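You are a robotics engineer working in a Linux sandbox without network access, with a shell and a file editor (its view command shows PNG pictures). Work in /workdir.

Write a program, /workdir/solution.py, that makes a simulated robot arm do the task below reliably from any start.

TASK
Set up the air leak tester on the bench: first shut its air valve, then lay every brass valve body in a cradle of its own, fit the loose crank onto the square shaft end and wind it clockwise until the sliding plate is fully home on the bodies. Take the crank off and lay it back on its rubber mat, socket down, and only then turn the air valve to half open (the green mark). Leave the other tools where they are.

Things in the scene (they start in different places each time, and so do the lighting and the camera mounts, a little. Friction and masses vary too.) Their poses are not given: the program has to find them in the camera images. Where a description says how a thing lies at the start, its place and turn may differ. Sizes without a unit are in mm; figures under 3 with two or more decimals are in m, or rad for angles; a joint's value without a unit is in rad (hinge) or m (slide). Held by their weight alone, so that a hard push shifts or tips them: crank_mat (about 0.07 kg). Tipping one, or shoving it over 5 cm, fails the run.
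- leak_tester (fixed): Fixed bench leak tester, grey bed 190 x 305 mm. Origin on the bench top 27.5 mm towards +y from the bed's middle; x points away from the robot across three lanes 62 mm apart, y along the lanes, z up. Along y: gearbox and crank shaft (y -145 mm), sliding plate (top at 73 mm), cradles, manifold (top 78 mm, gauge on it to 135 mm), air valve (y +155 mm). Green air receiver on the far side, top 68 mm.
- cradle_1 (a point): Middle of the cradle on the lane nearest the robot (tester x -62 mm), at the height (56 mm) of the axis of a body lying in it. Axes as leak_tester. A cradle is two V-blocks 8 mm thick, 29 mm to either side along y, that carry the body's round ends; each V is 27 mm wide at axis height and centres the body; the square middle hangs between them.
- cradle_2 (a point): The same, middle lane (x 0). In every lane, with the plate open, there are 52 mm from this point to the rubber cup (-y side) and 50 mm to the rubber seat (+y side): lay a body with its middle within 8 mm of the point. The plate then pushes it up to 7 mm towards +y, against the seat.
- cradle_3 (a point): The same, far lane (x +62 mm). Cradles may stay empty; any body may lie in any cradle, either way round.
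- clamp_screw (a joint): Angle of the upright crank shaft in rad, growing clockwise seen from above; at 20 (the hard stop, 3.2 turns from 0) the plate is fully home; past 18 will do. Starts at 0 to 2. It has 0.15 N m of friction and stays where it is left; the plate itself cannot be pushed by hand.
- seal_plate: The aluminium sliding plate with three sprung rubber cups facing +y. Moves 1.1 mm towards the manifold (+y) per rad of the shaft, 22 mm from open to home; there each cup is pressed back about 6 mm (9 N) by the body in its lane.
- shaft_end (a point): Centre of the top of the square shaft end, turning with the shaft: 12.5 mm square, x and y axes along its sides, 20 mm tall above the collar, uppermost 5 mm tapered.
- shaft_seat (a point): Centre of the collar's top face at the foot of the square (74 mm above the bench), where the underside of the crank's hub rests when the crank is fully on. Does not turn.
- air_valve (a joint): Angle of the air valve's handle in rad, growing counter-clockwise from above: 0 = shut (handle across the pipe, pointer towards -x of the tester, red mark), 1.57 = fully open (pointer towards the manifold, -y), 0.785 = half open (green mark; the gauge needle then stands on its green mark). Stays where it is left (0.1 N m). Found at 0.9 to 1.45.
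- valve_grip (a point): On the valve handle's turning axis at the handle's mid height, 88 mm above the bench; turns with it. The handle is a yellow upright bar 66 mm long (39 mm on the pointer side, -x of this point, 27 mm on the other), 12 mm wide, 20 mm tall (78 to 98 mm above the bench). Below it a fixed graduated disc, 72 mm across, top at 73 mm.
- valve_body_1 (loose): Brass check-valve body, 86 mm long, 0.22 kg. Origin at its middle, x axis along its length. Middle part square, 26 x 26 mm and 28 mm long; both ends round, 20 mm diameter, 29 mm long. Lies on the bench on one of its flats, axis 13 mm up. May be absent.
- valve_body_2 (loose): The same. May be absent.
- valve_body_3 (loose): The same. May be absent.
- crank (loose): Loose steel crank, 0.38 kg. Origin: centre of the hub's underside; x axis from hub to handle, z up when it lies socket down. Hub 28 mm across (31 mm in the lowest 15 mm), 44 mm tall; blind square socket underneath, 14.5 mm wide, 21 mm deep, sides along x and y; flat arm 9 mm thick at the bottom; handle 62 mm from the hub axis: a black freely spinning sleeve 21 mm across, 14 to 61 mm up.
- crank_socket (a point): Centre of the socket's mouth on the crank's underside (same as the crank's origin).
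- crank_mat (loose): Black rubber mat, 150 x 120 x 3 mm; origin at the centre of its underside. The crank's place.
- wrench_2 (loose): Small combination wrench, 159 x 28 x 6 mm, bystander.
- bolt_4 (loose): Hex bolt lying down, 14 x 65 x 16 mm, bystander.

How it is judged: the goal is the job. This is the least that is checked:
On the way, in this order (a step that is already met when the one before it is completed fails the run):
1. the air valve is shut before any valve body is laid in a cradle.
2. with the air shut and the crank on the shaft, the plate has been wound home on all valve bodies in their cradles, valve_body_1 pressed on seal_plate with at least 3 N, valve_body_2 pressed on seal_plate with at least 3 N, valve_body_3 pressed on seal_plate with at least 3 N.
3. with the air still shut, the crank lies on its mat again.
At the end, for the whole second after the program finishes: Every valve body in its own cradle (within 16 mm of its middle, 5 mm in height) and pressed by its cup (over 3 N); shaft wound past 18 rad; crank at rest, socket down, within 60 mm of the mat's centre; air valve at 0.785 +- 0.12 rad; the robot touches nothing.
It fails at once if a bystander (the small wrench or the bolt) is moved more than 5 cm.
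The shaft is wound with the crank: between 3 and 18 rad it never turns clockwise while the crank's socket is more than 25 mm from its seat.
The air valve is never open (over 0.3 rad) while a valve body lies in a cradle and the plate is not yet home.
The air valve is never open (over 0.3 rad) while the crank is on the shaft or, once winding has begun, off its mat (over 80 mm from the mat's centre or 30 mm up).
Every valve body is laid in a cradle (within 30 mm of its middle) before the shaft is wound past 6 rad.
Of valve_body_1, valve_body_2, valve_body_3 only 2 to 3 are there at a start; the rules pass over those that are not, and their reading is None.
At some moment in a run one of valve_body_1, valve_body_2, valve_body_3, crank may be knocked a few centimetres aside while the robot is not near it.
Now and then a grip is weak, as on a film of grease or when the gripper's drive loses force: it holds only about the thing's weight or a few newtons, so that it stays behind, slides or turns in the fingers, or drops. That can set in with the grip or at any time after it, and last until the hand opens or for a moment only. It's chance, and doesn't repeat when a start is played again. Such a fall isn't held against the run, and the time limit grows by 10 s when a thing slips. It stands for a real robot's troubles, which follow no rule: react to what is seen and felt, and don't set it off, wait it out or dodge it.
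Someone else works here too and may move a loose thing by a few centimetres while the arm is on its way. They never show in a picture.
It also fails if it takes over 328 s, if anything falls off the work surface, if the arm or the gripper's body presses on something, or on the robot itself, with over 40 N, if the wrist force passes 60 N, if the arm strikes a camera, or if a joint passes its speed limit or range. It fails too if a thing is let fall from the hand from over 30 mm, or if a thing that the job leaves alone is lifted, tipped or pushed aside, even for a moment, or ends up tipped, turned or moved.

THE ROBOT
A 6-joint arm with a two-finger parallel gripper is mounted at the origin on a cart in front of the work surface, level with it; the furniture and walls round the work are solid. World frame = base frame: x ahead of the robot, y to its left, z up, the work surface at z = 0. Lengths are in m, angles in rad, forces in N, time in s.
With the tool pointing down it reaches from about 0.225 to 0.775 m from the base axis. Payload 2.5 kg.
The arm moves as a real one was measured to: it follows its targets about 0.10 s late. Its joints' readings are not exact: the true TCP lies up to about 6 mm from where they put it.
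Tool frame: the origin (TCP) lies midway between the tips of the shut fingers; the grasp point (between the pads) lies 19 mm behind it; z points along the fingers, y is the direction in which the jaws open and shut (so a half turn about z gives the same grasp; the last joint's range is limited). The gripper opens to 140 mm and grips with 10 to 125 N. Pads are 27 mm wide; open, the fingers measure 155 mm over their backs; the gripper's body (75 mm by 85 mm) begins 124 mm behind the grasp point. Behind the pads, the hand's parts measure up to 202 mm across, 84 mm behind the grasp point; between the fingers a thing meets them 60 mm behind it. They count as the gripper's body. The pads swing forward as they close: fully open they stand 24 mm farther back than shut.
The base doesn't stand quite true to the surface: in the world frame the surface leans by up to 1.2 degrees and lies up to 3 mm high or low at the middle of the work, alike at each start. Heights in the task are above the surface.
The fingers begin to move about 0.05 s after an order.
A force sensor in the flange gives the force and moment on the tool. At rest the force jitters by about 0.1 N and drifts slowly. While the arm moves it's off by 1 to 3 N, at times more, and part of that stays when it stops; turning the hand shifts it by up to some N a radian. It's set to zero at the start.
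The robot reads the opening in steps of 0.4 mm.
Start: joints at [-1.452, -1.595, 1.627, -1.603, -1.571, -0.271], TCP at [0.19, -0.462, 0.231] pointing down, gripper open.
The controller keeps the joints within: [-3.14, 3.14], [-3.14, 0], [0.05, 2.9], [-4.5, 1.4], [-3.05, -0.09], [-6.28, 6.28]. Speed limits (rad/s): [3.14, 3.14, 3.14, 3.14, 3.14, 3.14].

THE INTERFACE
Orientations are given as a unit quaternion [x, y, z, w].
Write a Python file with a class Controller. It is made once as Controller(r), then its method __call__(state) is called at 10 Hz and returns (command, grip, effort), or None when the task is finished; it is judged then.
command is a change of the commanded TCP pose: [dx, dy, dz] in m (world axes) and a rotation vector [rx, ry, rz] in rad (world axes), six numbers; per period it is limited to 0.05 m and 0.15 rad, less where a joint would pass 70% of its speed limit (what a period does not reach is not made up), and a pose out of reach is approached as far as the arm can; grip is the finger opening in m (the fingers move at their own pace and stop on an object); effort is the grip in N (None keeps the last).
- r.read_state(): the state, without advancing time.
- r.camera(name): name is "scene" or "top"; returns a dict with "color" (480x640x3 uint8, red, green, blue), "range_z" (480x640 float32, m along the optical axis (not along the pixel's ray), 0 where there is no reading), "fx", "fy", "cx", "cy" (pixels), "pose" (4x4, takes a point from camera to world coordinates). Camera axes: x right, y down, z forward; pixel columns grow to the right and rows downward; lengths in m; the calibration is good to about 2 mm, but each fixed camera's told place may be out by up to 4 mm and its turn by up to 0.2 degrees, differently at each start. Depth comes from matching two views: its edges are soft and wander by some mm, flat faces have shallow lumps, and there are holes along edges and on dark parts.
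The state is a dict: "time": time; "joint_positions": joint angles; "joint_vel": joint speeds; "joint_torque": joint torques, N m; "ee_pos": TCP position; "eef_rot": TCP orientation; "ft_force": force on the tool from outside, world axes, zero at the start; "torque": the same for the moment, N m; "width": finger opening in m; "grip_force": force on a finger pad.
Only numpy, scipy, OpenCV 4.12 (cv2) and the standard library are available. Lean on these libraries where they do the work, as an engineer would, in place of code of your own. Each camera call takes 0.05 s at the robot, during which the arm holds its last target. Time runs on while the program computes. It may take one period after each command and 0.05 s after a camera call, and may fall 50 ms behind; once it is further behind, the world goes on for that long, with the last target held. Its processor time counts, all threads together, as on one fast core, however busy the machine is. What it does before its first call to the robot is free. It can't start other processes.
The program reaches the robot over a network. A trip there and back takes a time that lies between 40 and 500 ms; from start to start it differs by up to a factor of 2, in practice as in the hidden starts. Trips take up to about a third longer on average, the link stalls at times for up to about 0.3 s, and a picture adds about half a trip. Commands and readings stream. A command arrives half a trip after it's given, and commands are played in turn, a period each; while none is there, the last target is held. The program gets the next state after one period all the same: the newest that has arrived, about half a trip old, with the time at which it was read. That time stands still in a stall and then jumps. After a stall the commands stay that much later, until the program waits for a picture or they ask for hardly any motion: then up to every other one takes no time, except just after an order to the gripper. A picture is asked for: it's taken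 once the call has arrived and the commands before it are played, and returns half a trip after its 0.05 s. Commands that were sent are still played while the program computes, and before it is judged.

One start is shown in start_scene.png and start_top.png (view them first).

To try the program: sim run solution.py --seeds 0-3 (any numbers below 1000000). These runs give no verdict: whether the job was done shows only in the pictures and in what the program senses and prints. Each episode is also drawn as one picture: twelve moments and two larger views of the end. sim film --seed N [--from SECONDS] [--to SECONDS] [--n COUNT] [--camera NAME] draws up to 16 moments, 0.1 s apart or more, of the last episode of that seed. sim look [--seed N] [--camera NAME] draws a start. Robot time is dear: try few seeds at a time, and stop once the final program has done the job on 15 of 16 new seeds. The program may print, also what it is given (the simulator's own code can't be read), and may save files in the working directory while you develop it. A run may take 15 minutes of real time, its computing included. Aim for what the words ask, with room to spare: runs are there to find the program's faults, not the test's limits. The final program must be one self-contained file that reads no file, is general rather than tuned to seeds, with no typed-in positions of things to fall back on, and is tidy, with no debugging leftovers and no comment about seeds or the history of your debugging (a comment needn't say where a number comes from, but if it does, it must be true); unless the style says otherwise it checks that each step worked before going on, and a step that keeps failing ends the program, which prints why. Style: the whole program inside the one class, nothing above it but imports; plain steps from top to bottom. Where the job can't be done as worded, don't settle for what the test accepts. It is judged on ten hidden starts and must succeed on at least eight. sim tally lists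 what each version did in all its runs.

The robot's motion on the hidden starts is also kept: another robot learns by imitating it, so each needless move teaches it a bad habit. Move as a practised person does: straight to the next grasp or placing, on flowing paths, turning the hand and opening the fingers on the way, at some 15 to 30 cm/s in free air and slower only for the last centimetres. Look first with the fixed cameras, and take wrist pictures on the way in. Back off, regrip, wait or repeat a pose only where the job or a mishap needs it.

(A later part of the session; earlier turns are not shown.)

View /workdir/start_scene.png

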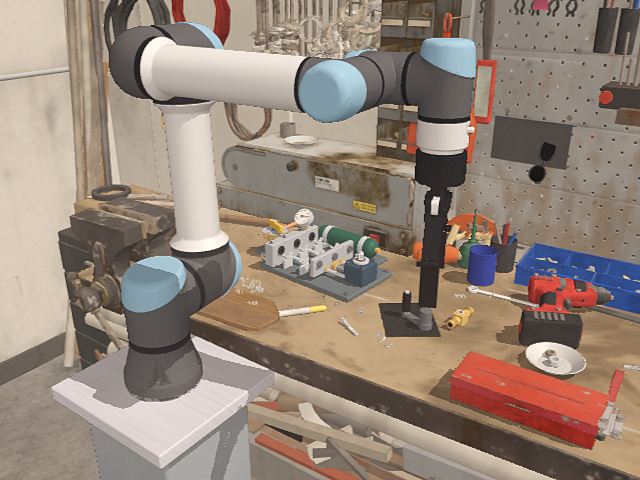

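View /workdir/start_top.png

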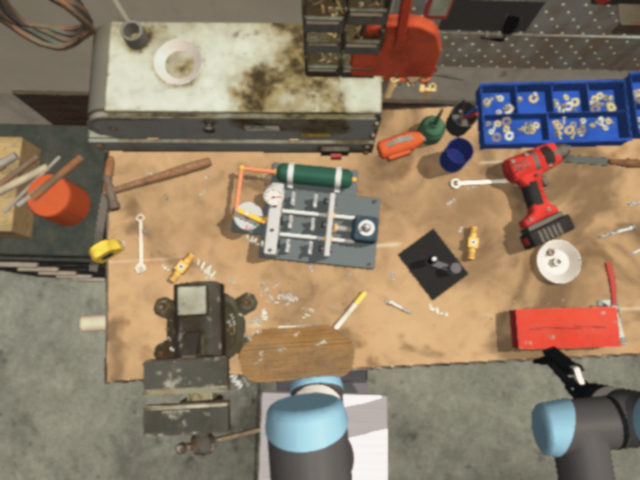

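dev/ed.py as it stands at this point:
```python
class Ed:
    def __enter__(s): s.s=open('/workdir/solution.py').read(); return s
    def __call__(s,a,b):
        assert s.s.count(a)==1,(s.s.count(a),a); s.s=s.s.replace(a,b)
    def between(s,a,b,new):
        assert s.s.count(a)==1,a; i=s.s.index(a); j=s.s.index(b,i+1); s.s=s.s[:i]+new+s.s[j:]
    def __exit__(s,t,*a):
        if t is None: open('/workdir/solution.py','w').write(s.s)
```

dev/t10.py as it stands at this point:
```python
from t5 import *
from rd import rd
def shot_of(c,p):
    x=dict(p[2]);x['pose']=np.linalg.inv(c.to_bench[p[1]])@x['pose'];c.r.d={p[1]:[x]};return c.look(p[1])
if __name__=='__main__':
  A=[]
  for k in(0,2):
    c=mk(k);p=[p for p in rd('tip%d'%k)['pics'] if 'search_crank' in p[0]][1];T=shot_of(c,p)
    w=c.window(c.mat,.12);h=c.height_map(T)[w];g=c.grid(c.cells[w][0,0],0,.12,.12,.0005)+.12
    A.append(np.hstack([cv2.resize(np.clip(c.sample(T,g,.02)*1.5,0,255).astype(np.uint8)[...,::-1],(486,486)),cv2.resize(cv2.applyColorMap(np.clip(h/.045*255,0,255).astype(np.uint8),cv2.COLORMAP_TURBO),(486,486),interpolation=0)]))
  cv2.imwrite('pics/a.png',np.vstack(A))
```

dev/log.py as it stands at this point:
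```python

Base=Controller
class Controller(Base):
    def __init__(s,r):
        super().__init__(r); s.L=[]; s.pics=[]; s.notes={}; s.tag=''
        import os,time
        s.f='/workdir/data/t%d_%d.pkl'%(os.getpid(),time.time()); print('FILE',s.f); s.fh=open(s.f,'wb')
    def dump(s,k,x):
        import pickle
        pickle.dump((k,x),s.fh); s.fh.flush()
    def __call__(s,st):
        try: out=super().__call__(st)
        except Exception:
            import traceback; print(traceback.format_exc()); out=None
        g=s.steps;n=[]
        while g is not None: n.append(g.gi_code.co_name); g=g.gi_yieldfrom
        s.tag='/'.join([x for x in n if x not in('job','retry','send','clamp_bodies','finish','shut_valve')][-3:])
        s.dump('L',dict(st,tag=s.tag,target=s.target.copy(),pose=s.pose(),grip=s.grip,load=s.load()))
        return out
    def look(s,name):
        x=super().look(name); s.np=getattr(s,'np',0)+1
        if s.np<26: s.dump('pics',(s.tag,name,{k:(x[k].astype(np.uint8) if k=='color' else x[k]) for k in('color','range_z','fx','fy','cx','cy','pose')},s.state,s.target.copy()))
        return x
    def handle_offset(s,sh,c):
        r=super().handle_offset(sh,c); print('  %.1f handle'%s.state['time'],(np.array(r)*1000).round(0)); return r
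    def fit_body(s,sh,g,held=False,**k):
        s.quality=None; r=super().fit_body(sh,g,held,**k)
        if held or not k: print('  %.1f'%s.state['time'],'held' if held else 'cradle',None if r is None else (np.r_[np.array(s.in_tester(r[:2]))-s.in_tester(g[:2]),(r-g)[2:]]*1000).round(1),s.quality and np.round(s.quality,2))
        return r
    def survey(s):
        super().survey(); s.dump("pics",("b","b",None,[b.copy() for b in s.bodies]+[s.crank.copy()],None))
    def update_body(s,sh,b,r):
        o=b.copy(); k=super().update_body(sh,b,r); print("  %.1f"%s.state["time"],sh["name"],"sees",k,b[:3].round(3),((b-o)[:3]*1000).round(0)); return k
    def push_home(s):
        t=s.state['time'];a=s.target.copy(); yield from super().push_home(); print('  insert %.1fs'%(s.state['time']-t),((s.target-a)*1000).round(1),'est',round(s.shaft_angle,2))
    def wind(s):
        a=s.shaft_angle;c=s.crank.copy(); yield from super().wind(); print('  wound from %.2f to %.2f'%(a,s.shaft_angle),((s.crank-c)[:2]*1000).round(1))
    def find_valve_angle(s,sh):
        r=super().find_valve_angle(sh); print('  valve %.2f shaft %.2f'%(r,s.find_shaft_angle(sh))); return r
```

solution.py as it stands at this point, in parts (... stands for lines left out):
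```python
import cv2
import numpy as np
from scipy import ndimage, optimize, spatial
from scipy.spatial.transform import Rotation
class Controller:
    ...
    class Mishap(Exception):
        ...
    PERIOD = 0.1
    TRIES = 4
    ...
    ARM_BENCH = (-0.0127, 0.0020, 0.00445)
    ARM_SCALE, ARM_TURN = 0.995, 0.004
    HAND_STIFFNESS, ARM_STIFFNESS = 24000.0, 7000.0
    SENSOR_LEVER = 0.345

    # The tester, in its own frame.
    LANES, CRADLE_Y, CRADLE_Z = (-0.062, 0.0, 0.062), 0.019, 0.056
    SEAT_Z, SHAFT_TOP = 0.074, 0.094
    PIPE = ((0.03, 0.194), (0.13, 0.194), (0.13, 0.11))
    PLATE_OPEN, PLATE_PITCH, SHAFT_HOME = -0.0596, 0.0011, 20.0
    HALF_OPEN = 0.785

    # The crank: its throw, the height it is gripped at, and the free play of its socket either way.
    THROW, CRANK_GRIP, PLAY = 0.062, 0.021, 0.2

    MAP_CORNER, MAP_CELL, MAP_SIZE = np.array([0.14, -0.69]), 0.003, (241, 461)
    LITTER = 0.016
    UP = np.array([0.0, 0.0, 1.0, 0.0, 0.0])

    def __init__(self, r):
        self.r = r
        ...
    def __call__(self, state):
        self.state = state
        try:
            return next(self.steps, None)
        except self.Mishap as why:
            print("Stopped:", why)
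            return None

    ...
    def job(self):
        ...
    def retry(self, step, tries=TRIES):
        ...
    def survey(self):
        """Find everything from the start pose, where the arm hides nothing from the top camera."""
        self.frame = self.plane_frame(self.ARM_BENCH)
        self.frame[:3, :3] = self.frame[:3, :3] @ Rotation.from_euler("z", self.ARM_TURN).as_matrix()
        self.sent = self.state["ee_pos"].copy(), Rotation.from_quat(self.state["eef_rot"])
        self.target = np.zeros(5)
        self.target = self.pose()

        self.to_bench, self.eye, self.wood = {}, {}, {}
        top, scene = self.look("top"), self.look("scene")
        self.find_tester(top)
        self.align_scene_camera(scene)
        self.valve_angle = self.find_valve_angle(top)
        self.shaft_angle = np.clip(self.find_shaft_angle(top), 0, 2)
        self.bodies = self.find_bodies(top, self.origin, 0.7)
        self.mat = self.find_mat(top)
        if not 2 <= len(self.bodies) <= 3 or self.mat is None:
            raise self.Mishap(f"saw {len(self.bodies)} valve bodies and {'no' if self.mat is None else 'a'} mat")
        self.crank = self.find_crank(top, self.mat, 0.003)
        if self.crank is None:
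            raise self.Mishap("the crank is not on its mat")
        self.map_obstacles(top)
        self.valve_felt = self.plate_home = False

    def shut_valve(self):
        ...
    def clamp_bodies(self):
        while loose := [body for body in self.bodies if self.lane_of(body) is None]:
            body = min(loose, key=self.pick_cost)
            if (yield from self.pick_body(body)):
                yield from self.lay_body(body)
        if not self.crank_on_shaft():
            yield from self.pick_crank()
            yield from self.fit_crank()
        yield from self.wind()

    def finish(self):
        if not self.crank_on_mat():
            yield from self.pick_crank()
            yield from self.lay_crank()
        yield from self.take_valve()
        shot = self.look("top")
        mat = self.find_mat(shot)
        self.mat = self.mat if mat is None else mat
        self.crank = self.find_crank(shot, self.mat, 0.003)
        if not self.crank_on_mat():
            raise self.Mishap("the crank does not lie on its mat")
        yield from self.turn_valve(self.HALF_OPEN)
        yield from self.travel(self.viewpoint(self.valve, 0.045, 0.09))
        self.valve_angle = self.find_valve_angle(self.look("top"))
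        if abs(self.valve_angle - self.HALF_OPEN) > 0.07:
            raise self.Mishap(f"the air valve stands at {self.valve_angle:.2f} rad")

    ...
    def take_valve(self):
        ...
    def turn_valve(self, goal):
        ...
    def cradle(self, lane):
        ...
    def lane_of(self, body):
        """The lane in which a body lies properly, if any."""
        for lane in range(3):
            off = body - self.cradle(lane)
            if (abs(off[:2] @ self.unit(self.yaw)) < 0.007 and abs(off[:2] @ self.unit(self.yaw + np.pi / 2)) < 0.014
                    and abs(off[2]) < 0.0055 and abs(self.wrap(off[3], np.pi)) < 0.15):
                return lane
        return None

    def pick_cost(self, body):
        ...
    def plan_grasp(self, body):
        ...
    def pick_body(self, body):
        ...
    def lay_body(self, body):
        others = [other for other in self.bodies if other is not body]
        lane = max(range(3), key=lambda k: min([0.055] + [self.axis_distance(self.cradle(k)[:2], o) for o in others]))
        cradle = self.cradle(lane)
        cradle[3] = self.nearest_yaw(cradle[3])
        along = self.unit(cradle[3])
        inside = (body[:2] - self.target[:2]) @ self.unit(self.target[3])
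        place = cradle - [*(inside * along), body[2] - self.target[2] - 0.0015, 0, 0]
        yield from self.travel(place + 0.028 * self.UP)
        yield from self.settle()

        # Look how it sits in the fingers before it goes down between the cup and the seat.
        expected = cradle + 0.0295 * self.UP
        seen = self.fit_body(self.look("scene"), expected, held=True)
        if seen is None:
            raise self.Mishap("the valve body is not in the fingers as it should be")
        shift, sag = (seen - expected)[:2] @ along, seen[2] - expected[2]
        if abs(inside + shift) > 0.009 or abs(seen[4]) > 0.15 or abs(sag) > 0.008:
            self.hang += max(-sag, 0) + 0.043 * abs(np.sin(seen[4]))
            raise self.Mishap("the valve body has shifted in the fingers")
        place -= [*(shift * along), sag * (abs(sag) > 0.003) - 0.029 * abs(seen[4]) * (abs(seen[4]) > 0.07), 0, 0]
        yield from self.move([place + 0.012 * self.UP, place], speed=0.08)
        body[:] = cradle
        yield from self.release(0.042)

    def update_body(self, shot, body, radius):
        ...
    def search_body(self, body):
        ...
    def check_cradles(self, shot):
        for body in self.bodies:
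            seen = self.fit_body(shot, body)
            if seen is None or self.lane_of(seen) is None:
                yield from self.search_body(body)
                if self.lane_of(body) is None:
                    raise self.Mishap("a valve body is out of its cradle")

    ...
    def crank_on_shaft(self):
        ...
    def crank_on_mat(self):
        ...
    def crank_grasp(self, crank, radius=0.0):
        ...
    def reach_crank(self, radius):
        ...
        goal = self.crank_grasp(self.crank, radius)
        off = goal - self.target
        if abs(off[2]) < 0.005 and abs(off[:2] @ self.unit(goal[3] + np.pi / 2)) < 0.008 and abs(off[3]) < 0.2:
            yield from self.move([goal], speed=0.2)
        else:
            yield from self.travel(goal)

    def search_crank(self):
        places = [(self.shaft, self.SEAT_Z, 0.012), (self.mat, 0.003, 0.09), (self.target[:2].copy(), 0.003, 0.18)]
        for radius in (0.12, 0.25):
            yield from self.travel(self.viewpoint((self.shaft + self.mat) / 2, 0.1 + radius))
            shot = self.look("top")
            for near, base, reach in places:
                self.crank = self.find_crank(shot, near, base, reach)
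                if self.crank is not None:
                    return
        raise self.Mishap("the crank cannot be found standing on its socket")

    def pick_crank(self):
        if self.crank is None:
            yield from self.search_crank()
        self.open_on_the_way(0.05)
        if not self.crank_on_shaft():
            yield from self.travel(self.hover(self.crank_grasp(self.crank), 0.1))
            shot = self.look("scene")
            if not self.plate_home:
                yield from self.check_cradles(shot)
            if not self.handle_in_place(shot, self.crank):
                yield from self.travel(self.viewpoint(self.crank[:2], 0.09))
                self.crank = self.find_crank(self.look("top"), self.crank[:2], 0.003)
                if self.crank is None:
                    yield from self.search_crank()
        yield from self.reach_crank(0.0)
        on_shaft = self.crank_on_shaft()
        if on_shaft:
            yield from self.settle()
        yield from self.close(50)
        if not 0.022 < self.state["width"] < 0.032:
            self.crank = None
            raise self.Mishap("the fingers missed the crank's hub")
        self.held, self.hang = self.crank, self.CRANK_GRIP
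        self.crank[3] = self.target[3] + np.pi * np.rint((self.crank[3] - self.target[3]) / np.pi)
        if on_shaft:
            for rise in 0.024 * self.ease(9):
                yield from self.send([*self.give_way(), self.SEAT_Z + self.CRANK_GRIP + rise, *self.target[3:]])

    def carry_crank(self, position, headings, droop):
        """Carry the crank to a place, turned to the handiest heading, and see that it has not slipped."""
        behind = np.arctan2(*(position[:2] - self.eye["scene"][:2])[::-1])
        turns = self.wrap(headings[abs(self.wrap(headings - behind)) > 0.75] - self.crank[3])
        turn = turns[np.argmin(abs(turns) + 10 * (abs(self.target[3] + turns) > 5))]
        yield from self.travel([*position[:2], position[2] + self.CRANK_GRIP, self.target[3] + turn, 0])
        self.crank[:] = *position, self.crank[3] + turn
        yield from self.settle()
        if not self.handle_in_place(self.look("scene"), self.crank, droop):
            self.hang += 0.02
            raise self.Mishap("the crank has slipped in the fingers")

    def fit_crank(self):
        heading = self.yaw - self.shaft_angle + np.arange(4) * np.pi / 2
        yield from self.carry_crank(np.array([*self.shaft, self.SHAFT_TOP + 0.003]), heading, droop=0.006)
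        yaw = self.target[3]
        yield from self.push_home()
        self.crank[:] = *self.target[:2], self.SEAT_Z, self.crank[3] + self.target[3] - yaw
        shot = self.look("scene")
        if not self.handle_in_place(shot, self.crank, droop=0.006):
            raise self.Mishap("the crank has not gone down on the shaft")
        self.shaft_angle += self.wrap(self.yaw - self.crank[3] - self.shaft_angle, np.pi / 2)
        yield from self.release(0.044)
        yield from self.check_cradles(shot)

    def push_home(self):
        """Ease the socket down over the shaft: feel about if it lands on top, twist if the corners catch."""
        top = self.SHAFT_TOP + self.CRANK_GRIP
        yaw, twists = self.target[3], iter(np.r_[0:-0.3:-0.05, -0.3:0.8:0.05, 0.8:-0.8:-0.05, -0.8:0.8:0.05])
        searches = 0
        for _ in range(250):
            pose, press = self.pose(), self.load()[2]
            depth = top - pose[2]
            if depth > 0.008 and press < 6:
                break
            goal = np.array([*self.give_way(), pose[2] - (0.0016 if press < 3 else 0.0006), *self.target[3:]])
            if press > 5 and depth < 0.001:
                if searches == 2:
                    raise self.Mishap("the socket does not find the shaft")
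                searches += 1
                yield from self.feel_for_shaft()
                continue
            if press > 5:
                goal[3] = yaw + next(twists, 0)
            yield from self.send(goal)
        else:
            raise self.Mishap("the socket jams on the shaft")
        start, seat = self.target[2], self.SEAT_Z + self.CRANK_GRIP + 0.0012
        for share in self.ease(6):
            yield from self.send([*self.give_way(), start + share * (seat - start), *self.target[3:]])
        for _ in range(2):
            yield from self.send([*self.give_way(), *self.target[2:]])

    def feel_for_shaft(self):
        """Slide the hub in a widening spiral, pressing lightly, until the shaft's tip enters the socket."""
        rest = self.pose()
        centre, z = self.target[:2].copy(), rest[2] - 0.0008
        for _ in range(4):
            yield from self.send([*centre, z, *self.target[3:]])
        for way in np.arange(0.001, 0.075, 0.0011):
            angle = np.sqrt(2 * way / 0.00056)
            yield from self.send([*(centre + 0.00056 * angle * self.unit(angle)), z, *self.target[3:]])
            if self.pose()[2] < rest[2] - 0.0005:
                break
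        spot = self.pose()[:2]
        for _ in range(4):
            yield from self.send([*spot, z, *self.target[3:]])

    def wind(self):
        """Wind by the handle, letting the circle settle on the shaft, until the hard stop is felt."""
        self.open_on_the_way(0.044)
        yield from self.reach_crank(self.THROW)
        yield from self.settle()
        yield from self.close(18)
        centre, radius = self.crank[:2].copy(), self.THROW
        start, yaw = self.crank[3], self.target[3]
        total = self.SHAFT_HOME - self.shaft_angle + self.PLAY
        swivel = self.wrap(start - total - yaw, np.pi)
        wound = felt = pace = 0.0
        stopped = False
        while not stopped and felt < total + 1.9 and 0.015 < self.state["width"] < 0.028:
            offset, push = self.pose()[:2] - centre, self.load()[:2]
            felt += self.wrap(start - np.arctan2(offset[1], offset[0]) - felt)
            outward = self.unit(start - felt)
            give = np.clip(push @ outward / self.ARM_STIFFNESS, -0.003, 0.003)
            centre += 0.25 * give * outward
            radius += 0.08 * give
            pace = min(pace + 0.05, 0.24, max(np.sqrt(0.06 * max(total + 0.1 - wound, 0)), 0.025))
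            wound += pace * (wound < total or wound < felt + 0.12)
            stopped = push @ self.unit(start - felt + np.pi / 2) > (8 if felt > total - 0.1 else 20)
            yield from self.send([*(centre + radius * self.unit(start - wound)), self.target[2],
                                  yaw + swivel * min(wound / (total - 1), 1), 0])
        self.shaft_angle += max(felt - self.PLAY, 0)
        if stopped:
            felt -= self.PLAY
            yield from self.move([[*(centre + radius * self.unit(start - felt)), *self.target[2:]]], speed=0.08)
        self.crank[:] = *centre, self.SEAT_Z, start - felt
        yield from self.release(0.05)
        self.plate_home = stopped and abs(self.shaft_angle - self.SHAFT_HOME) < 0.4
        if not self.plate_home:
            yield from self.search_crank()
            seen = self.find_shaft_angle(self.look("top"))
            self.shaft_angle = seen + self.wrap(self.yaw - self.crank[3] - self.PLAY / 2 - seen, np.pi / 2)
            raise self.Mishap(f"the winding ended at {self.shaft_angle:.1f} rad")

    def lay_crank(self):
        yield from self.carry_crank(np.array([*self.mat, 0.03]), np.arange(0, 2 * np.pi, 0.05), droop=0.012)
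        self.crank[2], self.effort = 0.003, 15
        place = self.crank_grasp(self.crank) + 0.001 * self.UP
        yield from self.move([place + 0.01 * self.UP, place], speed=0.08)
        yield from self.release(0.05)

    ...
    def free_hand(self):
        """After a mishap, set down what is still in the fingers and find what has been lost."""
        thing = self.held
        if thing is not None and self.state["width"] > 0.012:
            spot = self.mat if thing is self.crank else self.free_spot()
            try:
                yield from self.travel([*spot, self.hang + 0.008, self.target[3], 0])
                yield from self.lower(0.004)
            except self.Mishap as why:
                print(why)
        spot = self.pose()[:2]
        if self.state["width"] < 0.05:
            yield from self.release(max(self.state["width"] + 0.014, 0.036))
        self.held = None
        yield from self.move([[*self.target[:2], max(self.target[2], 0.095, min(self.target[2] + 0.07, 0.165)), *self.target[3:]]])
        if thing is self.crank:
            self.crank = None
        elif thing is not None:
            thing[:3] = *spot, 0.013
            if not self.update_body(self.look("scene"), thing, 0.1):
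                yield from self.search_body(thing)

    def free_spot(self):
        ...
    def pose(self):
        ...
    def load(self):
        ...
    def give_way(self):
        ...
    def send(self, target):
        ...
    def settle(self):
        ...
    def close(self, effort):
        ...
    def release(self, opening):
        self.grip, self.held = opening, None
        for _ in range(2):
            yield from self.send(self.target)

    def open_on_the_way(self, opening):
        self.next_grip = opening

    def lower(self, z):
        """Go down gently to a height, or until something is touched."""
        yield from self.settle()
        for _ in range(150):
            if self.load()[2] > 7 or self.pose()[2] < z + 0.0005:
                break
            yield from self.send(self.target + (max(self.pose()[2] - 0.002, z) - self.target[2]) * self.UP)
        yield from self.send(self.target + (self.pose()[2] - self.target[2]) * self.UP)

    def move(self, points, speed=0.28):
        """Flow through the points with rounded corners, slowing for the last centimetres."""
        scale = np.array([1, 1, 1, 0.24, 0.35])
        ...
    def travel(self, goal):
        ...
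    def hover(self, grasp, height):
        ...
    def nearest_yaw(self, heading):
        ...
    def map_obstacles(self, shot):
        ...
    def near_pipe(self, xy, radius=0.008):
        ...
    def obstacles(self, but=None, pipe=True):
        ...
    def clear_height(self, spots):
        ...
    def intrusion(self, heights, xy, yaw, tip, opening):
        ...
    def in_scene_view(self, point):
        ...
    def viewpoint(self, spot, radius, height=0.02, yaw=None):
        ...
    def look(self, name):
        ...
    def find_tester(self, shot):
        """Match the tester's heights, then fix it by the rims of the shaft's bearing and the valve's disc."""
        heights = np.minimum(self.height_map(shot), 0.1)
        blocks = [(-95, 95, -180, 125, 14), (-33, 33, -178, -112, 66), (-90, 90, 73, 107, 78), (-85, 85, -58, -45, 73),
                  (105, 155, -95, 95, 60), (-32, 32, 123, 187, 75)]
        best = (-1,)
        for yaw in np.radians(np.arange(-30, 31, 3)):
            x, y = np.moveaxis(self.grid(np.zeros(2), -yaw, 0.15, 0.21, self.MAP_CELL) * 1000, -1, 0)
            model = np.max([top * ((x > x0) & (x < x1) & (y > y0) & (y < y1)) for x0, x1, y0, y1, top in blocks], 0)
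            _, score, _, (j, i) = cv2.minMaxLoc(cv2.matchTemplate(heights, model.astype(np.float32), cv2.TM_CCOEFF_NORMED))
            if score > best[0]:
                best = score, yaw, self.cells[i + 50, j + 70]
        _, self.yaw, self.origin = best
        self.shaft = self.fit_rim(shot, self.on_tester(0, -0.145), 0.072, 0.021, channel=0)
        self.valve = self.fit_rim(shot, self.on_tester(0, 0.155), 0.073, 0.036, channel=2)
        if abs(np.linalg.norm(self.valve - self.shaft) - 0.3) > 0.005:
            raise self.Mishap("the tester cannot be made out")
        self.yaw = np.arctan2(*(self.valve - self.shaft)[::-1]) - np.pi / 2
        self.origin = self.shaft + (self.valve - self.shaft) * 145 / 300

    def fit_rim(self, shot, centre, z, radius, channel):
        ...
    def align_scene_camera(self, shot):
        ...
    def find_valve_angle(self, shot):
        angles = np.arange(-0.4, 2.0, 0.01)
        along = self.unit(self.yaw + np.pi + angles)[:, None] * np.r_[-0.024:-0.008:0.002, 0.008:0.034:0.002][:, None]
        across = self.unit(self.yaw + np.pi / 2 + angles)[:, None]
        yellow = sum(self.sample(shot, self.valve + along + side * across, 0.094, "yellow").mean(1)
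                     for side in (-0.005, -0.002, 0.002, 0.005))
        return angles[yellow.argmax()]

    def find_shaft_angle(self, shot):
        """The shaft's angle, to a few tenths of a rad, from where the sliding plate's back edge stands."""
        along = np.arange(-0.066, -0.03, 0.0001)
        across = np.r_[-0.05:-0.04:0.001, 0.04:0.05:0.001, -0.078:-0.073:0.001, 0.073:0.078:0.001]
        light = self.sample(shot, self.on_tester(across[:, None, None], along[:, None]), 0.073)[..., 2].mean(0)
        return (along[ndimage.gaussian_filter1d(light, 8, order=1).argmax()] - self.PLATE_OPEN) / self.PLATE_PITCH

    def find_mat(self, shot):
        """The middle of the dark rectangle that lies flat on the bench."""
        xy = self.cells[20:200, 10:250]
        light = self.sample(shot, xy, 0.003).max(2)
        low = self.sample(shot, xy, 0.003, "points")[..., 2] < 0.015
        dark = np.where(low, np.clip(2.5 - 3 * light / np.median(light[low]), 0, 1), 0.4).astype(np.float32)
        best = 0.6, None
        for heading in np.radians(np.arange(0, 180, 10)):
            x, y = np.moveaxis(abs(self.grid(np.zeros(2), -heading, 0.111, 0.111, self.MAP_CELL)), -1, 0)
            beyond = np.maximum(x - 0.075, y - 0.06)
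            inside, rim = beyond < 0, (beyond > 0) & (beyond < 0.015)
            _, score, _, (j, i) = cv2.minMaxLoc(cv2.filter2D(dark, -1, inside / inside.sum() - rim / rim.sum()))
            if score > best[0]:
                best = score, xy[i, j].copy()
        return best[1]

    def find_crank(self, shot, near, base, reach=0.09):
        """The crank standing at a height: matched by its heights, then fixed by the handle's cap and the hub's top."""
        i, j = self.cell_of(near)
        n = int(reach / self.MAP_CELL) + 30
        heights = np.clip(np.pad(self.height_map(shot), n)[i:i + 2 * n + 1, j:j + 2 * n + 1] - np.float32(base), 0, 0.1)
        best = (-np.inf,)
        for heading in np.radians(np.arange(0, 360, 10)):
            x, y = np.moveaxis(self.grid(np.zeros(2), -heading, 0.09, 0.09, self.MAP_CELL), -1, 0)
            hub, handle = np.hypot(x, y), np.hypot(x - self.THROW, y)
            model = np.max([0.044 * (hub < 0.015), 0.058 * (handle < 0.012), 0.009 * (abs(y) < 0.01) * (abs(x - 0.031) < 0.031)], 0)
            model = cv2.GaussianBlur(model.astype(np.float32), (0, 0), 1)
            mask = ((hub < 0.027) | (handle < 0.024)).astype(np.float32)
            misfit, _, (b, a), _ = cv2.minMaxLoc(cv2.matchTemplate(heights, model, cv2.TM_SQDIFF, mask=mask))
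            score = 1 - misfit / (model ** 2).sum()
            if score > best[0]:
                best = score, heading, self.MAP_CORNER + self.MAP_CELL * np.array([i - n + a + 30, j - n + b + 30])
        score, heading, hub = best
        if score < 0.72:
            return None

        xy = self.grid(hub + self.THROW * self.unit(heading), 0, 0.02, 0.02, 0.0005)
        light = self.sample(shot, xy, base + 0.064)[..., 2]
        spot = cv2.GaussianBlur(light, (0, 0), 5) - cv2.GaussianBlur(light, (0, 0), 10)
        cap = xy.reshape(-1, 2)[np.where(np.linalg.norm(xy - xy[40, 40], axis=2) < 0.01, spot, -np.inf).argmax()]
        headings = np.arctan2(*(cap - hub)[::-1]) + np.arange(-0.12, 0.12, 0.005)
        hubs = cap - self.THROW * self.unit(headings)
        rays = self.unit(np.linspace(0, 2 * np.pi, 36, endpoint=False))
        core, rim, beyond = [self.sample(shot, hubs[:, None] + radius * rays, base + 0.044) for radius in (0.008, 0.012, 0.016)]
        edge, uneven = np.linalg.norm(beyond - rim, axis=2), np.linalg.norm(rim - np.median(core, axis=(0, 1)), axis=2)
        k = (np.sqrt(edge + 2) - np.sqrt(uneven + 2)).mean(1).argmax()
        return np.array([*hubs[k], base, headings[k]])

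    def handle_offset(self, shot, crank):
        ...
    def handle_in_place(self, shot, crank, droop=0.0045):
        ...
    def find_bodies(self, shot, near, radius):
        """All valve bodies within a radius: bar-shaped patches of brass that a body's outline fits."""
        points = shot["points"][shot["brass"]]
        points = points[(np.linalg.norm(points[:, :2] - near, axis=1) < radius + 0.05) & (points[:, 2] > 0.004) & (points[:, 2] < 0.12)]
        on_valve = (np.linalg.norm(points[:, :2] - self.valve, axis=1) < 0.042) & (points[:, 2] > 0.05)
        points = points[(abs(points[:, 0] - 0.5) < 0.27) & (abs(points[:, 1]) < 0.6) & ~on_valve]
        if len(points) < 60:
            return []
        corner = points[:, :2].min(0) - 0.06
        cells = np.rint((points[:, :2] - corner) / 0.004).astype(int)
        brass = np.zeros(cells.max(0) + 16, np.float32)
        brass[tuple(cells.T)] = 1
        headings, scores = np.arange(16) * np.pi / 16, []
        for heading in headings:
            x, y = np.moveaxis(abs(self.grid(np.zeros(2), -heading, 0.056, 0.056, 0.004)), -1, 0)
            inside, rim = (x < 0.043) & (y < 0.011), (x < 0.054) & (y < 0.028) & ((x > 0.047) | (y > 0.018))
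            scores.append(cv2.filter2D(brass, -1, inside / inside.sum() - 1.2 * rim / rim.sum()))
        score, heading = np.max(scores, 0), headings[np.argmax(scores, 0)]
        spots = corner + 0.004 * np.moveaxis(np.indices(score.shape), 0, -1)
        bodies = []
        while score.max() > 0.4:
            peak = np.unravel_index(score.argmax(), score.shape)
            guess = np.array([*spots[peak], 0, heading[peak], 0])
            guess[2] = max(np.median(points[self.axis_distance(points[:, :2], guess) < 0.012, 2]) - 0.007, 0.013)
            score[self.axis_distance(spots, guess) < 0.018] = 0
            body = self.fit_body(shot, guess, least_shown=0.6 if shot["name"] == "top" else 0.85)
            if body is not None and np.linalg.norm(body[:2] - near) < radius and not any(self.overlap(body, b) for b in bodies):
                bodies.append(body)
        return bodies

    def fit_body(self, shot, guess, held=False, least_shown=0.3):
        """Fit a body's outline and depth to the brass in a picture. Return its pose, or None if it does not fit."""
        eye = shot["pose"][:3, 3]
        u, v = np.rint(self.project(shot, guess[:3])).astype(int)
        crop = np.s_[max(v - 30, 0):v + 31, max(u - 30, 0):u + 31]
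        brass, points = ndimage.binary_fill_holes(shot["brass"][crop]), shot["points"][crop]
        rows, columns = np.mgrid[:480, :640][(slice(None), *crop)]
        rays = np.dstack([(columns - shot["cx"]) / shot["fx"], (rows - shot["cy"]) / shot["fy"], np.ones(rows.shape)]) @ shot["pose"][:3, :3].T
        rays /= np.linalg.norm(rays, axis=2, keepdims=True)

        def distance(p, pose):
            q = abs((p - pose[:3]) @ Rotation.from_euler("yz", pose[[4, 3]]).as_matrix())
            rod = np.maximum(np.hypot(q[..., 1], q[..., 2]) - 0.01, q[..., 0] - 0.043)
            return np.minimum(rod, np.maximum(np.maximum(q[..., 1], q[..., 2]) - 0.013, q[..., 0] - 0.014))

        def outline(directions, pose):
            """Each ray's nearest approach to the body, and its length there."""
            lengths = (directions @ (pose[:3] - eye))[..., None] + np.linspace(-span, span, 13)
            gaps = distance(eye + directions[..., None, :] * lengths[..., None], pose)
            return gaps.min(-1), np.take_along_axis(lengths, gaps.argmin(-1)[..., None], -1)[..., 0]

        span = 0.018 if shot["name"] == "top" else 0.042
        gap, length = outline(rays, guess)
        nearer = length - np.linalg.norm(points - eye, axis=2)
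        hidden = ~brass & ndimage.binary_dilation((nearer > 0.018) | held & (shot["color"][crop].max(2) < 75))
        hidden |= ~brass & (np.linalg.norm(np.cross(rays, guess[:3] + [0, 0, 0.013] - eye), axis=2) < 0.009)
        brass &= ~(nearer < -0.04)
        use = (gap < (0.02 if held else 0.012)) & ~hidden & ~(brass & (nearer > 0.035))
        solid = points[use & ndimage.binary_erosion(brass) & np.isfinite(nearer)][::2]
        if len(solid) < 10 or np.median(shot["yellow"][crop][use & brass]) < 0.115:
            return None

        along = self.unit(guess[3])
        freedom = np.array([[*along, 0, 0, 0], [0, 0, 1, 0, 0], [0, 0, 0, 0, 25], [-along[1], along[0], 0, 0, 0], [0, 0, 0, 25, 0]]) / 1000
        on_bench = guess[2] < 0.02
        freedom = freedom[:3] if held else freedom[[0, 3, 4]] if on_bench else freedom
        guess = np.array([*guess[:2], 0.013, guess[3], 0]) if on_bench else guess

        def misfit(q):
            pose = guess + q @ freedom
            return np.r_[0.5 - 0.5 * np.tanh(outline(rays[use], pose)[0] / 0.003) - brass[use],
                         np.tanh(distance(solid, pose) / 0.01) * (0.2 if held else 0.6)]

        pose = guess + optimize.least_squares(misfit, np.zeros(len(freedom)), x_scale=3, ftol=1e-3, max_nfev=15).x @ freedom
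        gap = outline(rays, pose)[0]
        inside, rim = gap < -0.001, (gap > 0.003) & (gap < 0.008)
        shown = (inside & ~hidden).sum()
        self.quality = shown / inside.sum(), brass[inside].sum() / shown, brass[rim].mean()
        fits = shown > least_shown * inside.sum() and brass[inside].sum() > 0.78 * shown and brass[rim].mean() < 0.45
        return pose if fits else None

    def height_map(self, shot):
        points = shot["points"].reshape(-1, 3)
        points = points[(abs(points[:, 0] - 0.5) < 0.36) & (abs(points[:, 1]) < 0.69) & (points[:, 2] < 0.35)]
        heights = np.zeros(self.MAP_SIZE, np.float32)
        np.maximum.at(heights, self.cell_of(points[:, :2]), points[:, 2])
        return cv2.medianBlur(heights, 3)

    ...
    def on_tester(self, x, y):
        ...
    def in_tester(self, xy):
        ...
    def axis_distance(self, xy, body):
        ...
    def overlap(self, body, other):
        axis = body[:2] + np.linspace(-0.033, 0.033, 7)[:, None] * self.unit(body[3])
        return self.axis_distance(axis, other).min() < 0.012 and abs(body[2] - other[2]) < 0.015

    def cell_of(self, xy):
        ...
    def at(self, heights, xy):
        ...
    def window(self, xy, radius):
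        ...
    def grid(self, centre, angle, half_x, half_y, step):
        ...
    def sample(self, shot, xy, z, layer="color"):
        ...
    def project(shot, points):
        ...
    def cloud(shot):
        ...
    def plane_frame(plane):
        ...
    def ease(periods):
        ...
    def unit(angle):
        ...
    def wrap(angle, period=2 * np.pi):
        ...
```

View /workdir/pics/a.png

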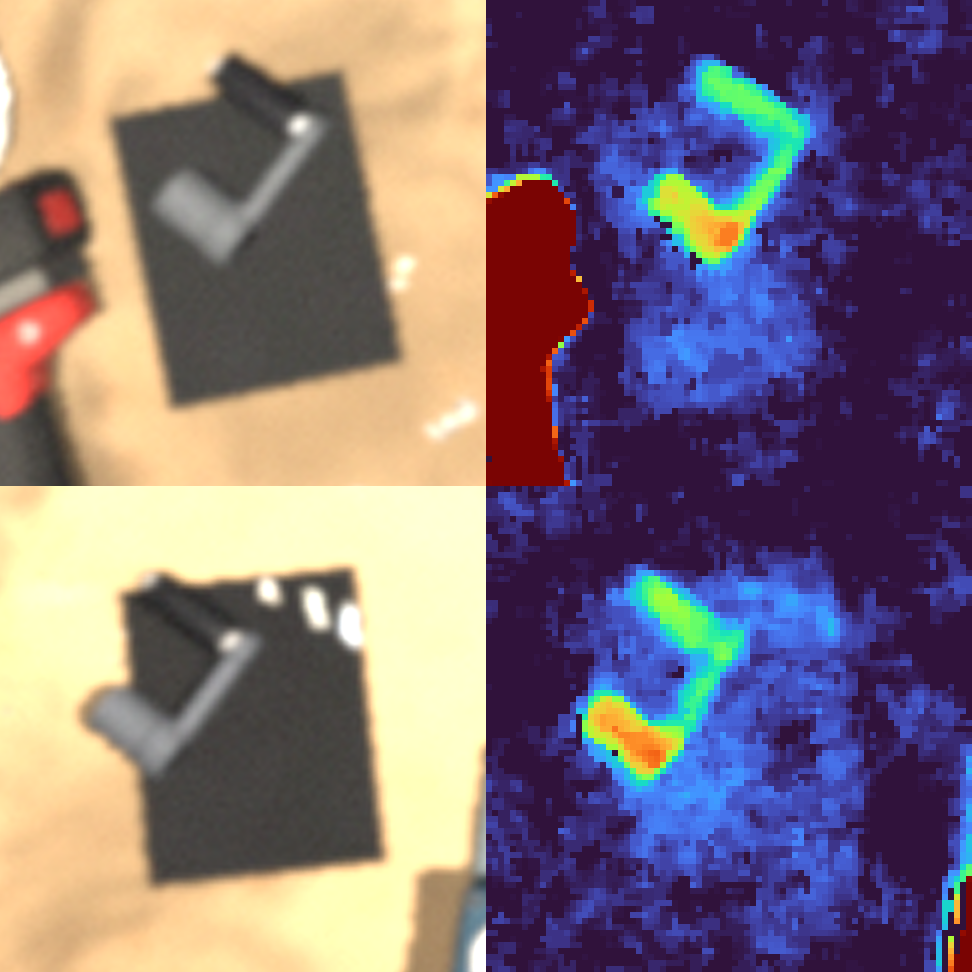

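```bash
cd /workdir/dev; python3 - <<'E'
from ed import *
with Ed() as e:
    e("PLATE_OPEN, PLATE_PITCH, SHAFT_HOME = -0.0596, 0.0011, 20.0","PLATE_GAP, PLATE_PITCH, SHAFT_HOME = 0.1334, 0.0011, 20.0")
    e('''    # The crank: its throw, the height it is gripped at, and the free play of its socket either way.
    THROW, CRANK_GRIP, PLAY = 0.062, 0.021, 0.2
''','''    # The crank: its throw, the height it is gripped at, how far its socket turns freely on the square,
    # and how far it slides freely on the shaft's round tip, along and across the pads.
    THROW, CRANK_GRIP, PLAY, TIP_PLAY = 0.062, 0.021, 0.2, np.array([0.0028, 0.00255])
''')
    e.between("    def search_crank(","    def pick_crank(",'''    def search_crank(self):
        """Find the crank from above, and stand it up if it lies on its side."""
        here, between = self.target[:2].copy(), (self.shaft + self.mat) / 2
        for spot, radius in ((here, 0.1), (between, 0.25)):
            yield from self.travel(self.viewpoint(spot, radius))
            shot = self.look("top")
            for near, base, reach in ((self.shaft, self.SEAT_Z, 0.012), (self.mat, 0.003, 0.075), (spot, 0.0, radius)):
                self.crank = self.find_crank(shot, near, base, reach)
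                if self.crank is not None:
                    return
            score, socket, upwards, side = max((self.match_heights(shot, spot, 0, radius, self.lying_crank, side) + (side,)
                                                for side in (1, -1)), key=lambda match: match[0])
            if score > 0.75:
                yield from self.stand_crank_up(socket, upwards, side)
                return
        raise self.Mishap("the crank cannot be found, or lies where it cannot be gripped")

    def stand_crank_up(self, socket, upwards, side):
        """Take the hub with the hand leaning towards its top, and lean the other way to set it on the mat."""
        lean, base = np.pi / 4, 0.003 * (np.linalg.norm(socket - self.mat) < 0.06)
        grasp = np.array([*(socket + 0.021 * self.unit(upwards)), base + 0.0135, self.nearest_yaw(upwards), 0])
        sign = np.sign(np.cos(grasp[3] - upwards))
        grasp[4] = sign * lean
        self.open_on_the_way(0.044)
        yield from self.travel(self.hover(grasp, 0.06))
        yield from self.move([grasp], speed=0.08)
        yield from self.close(50)
        if not 0.022 < self.state["width"] < 0.032:
            raise self.Mishap("the fingers missed the hub of the lying crank")

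        # The hand ends up leaning away from the robot and to its left, where there is room for it.
        turn = self.wrap(np.arctan2(*self.mat[::-1]) + 1.2 + np.pi - upwards)
        turn -= 2 * np.pi * np.sign(turn) * (abs(grasp[3] + turn) > 5.2)
        self.held = self.crank = np.array([*self.mat, 0.003, upwards + turn + side * np.pi / 2])
        self.hang = self.CRANK_GRIP
        place = np.array([*(self.mat + 0.0015 * self.unit(upwards + turn)), 0.024, grasp[3] + turn, -grasp[4]])
        yield from self.move([grasp + 0.12 * self.UP, place + 0.11 * self.UP, place + 0.008 * self.UP], speed=0.18)
        yield from self.lower(0.016)
        yield from self.release(0.044)
        yield from self.move([self.target + 0.08 * self.UP, [*self.target[:2], 0.13, self.target[3], 0]], speed=0.2)
        yield from self.travel(self.viewpoint(self.mat, 0.09))
        self.crank = self.find_crank(self.look("top"), self.mat, 0.003)
        if self.crank is None:
            raise self.Mishap("the crank did not stay on its socket")

''')
    e("        yield from self.close(50)\n        if not 0.022 < self.state[\"width\"] < 0.032:\n            self.crank = None","        yield from self.close(40)\n        if not 0.022 < self.state[\"width\"] < 0.032:\n            self.crank = None")
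    e('''            self.hang += 0.02
''','')
    e.between("    def fit_crank(","    def feel_for_shaft(",'''    def fit_crank(self):
        headings = self.yaw - self.shaft_angle + np.arange(4) * np.pi / 2
        yield from self.carry_crank(np.array([*self.shaft, self.SHAFT_TOP + 0.025]), headings, droop=0.0045)
        yaw = self.target[3]
        yield from self.push_home()
        self.crank[:] = *self.target[:2], self.SEAT_Z, self.crank[3] + self.target[3] - yaw
        shot = self.look("scene")
        if not self.handle_in_place(shot, self.crank, droop=0.007):
            raise self.Mishap("the crank has not gone down on the shaft")
        yield from self.release(0.044)
        yield from self.check_cradles(shot)

    def push_home(self):
        """Ease the socket over the shaft's round tip, centre it there, and twist it down onto the square."""
        top, yaw = self.SHAFT_TOP + self.CRANK_GRIP, self.target[3]
        yield from self.move([[*self.target[:2], top + 0.0025, yaw, 0]], speed=0.1)
        yield from self.lower(top - 0.0025)
        if self.target[2] > top - 0.001:
            top = self.target[2]
            yield from self.feel_for_shaft()
            yield from self.lower(top - 0.0025)
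            if self.target[2] > top - 0.001:
                raise self.Mishap("the socket does not find the shaft")
        for turn in (0, 0.78, 0.39, -0.39):
            yield from self.move([[*self.target[:2], top - 0.002, yaw + turn, 0]], speed=0.15)
            yield from self.centre_on_tip()
            if (yield from self.twist_down(top - 0.0075)):
                break
        else:
            raise self.Mishap("the socket does not go onto the square")
        start, seat = self.target[2], self.SEAT_Z + self.CRANK_GRIP + 0.002
        for share in np.r_[self.ease(5), 1, 1]:
            yield from self.send([*self.give_way(), start + share * (seat - start), *self.target[3:]])

    def centre_on_tip(self):
        """Slide until the shaft's tip lies in a corner of the socket, then back by the known play."""
        axes = self.unit(self.target[3] + np.array([0, np.pi / 2]))
        touching = 0
        for _ in range(45):
            spot, push = axes @ self.pose()[:2], axes @ self.load()[:2]
            touching = touching + 1 if (push < -1.2).all() else 0
            if touching == 2:
                break
            yield from self.send([*((spot + np.where(push < -1.2, 0.0003, 0.0013)) @ axes), *self.target[2:]])
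        else:
            raise self.Mishap("the shaft's tip cannot be felt in the socket")
        for _ in range(2):
            yield from self.send([*((spot + push / self.HAND_STIFFNESS - self.TIP_PLAY) @ axes), *self.target[2:]])

    def twist_down(self, z):
        """Go down to a height, twisting to and fro while the square's corners catch. Return whether it worked."""
        twists = list(self.target[3] + np.r_[-0.05:-0.35:-0.05, -0.35:0.36:0.05, 0.35, 0.35, 0.35])
        for _ in range(90):
            pose, caught = self.pose(), self.load()[2] > 4
            if pose[2] < z or not twists:
                return pose[2] < z
            yield from self.send([*self.target[:2], pose[2] - (0.0006 if caught else 0.0016),
                                  twists.pop(0) if caught else self.target[3], 0])
        return False

''')
    e.between("        centre, radius = self.crank[:2].copy()","    def lay_crank(",'''        centre, radius = self.crank[:2].copy(), self.THROW
        start, yaw = self.crank[3], self.target[3]

        # The crank's heading tells the shaft's angle but for quarter turns: expect the stop at the first that may be it.
        most = self.shaft_angle + 1.0
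        self.shaft_angle = most - (most - self.yaw + start) % (np.pi / 2)
        first = total = self.SHAFT_HOME - self.shaft_angle + self.PLAY
        swivel = self.wrap(start - total - yaw, np.pi)
        wound = felt = pace = 0.0
        stopped = False
        while not stopped and felt < first + 3.7 and 0.015 < self.state["width"] < 0.028:
            offset, push = self.pose()[:2] - centre, self.load()[:2]
            felt += self.wrap(start - np.arctan2(offset[1], offset[0]) - felt)
            outward = self.unit(start - felt)
            give = np.clip(push @ outward / self.ARM_STIFFNESS, -0.003, 0.003) * (felt < total - 0.1)
            centre += 0.25 * give * outward
            radius += 0.08 * give
            stopped = push @ self.unit(start - felt + np.pi / 2) > (8 if felt > total - 0.1 else 20)
            if felt > total + 0.3 and not stopped:
                total += np.pi / 2
            pace = min(pace + 0.05, 0.24, max(np.sqrt(0.06 * max(total + 0.08 - wound, 0)), 0.025))
            wound += pace * (wound < total or wound < felt + 0.12)
            yield from self.send([*(centre + radius * self.unit(start - wound)), self.target[2],
                                  yaw + swivel * np.clip(wound / max(first - 1, 1), 0, 1), 0])
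        self.shaft_angle += felt
        self.plate_home = stopped and felt > total - 0.3
        if stopped:
            felt -= self.PLAY
            yield from self.move([[*(centre + radius * self.unit(start - felt)), *self.target[2:]]], speed=0.08)
        self.crank[:] = *centre, self.SEAT_Z, start - felt
        if not self.plate_home:
            self.crank = None
            raise self.Mishap("the winding ended short of the stop")
        yield from self.release(0.05)

''')
    e('''        if not self.crank_on_shaft():
            yield from self.pick_crank()
            yield from self.fit_crank()
''','''        if self.crank is None:
            yield from self.search_crank()
        if not self.crank_on_shaft():
            yield from self.pick_crank()
            yield from self.fit_crank()
''')
    e('''    def finish(self):
        if not self.crank_on_mat():
''','''    def finish(self):
        if self.crank is None:
            yield from self.search_crank()
        if not self.crank_on_mat():
''')
    e('''        if self.crank is None:
            yield from self.search_crank()
        self.open_on_the_way(0.05)
''','''        self.open_on_the_way(0.05)
''')
    e('''            spot = self.mat if thing is self.crank else self.free_spot()
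            try:
                yield from self.travel([*spot, self.hang + 0.008, self.target[3], 0])
                yield from self.lower(0.004)
''','''            spot = self.mat if thing is self.crank else self.free_spot()
            resting = 0.024 if thing is self.crank else 0.008
            self.hang += 0.02
            try:
                yield from self.travel([*spot, resting + 0.035, self.target[3], 0])
                self.effort = 12
                yield from self.lower(resting, lead=0.006)
''')
    e('''        if thing is self.crank:
            self.crank = None
        elif thing is not None:
''','''        if thing is None:
            return
        if thing is self.crank:
            if not (self.crank_on_shaft() and self.handle_in_place(self.look("scene"), self.crank, droop=0.007)):
                self.crank = None
        else:
''')
    e("min(self.target[2] + 0.07, 0.165)), *self.target[3:]]])","min(self.target[2] + 0.07, 0.165)), *self.target[3:]]])")
    e('''            self.hang += max(-sag, 0) + 0.043 * abs(np.sin(seen[4]))
''','')
    e("def lower(self, z):","def lower(self, z, lead=0.0016):")
    e('''        for _ in range(150):
            if self.load()[2] > 7 or self.pose()[2] < z + 0.0005:
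                break
            yield from self.send(self.target + (max(self.pose()[2] - 0.002, z) - self.target[2]) * self.UP)
        yield from self.send(self.target + (self.pose()[2] - self.target[2]) * self.UP)
''','''        for _ in range(150):
            height = self.pose()[2]
            if self.load()[2] > 6:
                yield from self.send([*self.target[:2], height, *self.target[3:]])
                return
            if height < z + 0.0005:
                return
            yield from self.send([*self.target[:2], max(height - lead, z), *self.target[3:]])
''')
    e("""Go down gently to a height, or until something is touched.""","""Go down to a height or until something is touched, never pressing on by more than the lead.""")
    e('''        self.origin = self.shaft + (self.valve - self.shaft) * 145 / 300
''','''        self.origin = self.valve - 0.155 * self.unit(self.yaw + np.pi / 2)
        self.shaft = self.on_tester(0, -0.145)
''')
    e.between("    def find_shaft_angle(","    def find_mat(",'''    def find_shaft_angle(self, shot):
        """The shaft's angle at the start, roughly, from the gap between the plate's back and the manifold's face."""
        edges = []
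        for middle, far in ((-0.058, 0.075), (0.074, 0.025)):
            along = middle + np.arange(-0.007, 0.007, 0.0001)
            xy = self.on_tester(np.arange(-0.07, far, 0.001)[:, None, None], along[:, None])
            slope = ndimage.gaussian_filter1d(self.sample(shot, xy, 0.073 if middle < 0 else 0.078).mean((0, 2)), 10, order=1)
            edges.append(np.average(along, weights=np.maximum(slope - 0.5 * slope.max(), 0)))
        return np.clip((self.PLATE_GAP - edges[1] + edges[0]) / self.PLATE_PITCH, 0, 2)

''')
    e("np.clip(self.find_shaft_angle(top), 0, 2)","self.find_shaft_angle(top)")
    e.between("    def find_crank(","        xy = self.grid(hub + self.THROW",'''    def standing_crank(self, x, y):
        """Heights of the crank on its socket, and where to compare them; x runs from the hub to the handle."""
        hub, handle = np.hypot(x, y), np.hypot(x - self.THROW, y)
        heights = np.max([0.044 * (hub < 0.015), 0.058 * (handle < 0.012), 0.009 * (abs(y) < 0.01) * (abs(x - 0.031) < 0.031)], 0)
        return heights, (hub < 0.027) | (handle < 0.024)

    def lying_crank(self, x, y):
        """The same for the crank on its side; x runs from the socket to the hub's top."""
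        heights = np.max([0.03 * (abs(x - 0.022) < 0.022) * (abs(y) < 0.0135), 0.024 * (abs(x - 0.0045) < 0.005) * (abs(y - 0.036) < 0.036),
                          0.022 * (abs(x - 0.035) < 0.028) * (abs(y - self.THROW) < 0.009)], 0)
        return heights, ndimage.binary_dilation(heights > 0, iterations=4)

    def match_heights(self, shot, near, base, reach, shape, side=1):
        """The score, place and heading at which a shape best explains the heights above a base."""
        i, j = self.cell_of(near)
        n = int(reach / self.MAP_CELL) + 34
        heights = np.clip(np.pad(self.height_map(shot), n)[i:i + 2 * n + 1, j:j + 2 * n + 1] - np.float32(base), 0, 0.1)

        def match(heading):
            x, y = np.moveaxis(self.grid(np.zeros(2), -heading, 0.102, 0.102, self.MAP_CELL), -1, 0)
            model, mask = (layer.astype(np.float32) for layer in shape(x, side * y))
            model = cv2.GaussianBlur(model, (0, 0), 1)
            misfit, _, (b, a), _ = cv2.minMaxLoc(cv2.matchTemplate(heights, model, cv2.TM_SQDIFF, mask=mask))
            return 1 - misfit / (model ** 2).sum(), self.MAP_CORNER + self.MAP_CELL * (np.array([i + a, j + b]) - n + 34), heading

        rough = max(np.radians(np.arange(0, 360, 12)), key=lambda heading: match(heading)[0])
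        return max(map(match, rough + np.radians([-6, -3, 0, 3, 6])), key=lambda found: found[0])

    def find_crank(self, shot, near, base, reach=0.09):
        """The crank standing at a height: matched by its heights, then fixed by the handle's cap and the hub's top."""
        score, hub, heading = self.match_heights(shot, near, base, reach, self.standing_crank)
        if score < 0.72:
            return None
''')
    e.between('''            body = self.fit_body(shot, guess, least''','    def fit_body(','''            body, quality = self.fit_body(shot, guess, least_shown=0.6 if shot["name"] == "top" else 0.85)
            if body is not None and np.linalg.norm(body[:2] - near) < radius:
                fits.append((quality, body))
        bodies = []
        for _, body in sorted(fits, key=lambda fit: -fit[0]):
            if not any(self.overlap(body, other) for other in bodies):
                bodies.append(body)
        return bodies

''')
    e("        bodies = []\n        while score.max()","        fits = []\n        while score.max()")
    e("Return its pose, or None if it does not fit.","Return its pose, or None, and the fit's quality.")
    e("< 0.115:\n            return None","< 0.115:\n            return None, 0")
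    e.between("        self.quality =","    def height_map(",'''        filled, spilt = brass[inside].sum() / max(shown, 1), brass[rim].mean()
        return pose if shown > least_shown * inside.sum() and filled > 0.78 and spilt < 0.45 else None, filled - spilt

''')
    e('seen = self.fit_body(self.look("scene"), expected, held=True)','seen, _ = self.fit_body(self.look("scene"), expected, held=True)')
    e('seen = self.fit_body(shot, body)','seen, _ = self.fit_body(shot, body)')
    e("self.axis_distance(axis, other).min() < 0.012","self.axis_distance(axis, other).min() < 0.016")
E
python3 - <<'E'
s=open('log.py').read()
i=s.index("    def fit_body");j=s.index("    def survey")
s=s[:i]+'''    def fit_body(s,sh,g,held=False,**k):
        r,q=super().fit_body(sh,g,held,**k)
        if held or (not k and (r is None or abs(r-g)[:3].max()>.006)): print('  %.1f'%s.state['time'],'held' if held else 'cradle',None if r is None else (np.r_[np.array(s.in_tester(r[:2]))-s.in_tester(g[:2]),(r-g)[2:]]*1000).round(0),round(q,2))
        return r,q
'''+s[j:]
s=s.replace("print('  valve %.2f shaft %.2f'%(r,s.find_shaft_angle(sh)))","print('  valve %.2f'%r)").replace("(np.array(r)*1000).round(0))","[int(round(x*1000)) for x in r])")
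open('log.py','w').write(s)
E
cd ..; cat > dev/t11.py <<'E'
from t10 import *
for k in range(20):
    t=time.process_time();c=mk(k);t=time.process_time()-t;T=c.look('top');print(k,len(c.bodies),'%.2f'%c.shaft_angle,'t %.2f'%t,[round(c.match_heights(T,c.mat,b,.1,f)[0],2) for b,f in((.003,c.standing_crank),(0,c.lying_crank))])
for k in(0,2):
    c=mk(k);p=[p for p in rd('tip%d'%k)['pics'] if 'search_crank' in p[0]][1];T=shot_of(c,p)
    print([c.match_heights(T,c.mat,0,.25,c.lying_crank,s) for s in(1,-1)],c.match_heights(T,c.mat,0,.25,c.standing_crank))
E
python3 dev/t11.py
```

```text
0 2 0.61 t 0.41 [np.float32(0.83), np.float32(0.54)]
1 3 0.33 t 0.39 [np.float32(0.87), np.float32(0.57)]
2 3 1.08 t 0.40 [np.float32(0.9), np.float32(0.49)]
3 2 0.27 t 0.37 [np.float32(0.85), np.float32(0.56)]
4 2 1.31 t 0.37 [np.float32(0.87), np.float32(0.58)]
5 2 0.00 t 0.40 [np.float32(0.84), np.float32(0.45)]
6 3 2.00 t 0.38 [np.float32(0.82), np.float32(0.5)]
7 3 0.69 t 0.38 [np.float32(0.89), np.float32(0.58)]
8 2 2.00 t 0.35 [np.float32(0.87), np.float32(0.59)]
9 2 1.53 t 0.33 [np.float32(0.85), np.float32(0.51)]
10 2 0.61 t 0.34 [np.float32(0.89), np.float32(0.52)]
11 3 0.29 t 0.42 [np.float32(0.85), np.float32(0.53)]
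12 3 0.43 t 0.37 [np.float32(0.83), np.float32(0.58)]
13 2 0.00 t 0.36 [np.float32(0.86), np.float32(0.53)]
14 3 1.17 t 0.41 [np.float32(0.9), np.float32(0.5)]
15 2 1.68 t 0.36 [np.float32(0.88), np.float32(0.52)]
16 2 1.10 t 0.38 [np.float32(0.88), np.float32(0.55)]
Traceback (most recent call last):
  File "/workdir/dev/t11.py", line 3, in <module>
    t=time.process_time();c=mk(k);t=time.process_time()-t;T=c.look('top');print(k,len(c.bodies),'%.2f'%c.shaft_angle,'t %.2f'%t,[round(c.match_heights(T,c.mat,b,.1,f)[0],2) for b,f in((.003,c.standing_crank),(0,c.lying_crank))])
                            ~~^^^
  File "/workdir/dev/t5.py", line 8, in mk
    r=R(k);c=Controller(r);c.state=r.d['state'];c.survey();return c
                                                ~~~~~~~~^^
  File "/workdir/solution.py", line 96, in survey
    raise self.Mishap(f"saw {len(self.bodies)} valve bodies and {'no' if self.mat is None else 'a'} mat")
solution.Controller.Mishap: saw 4 valve bodies and a mat
```

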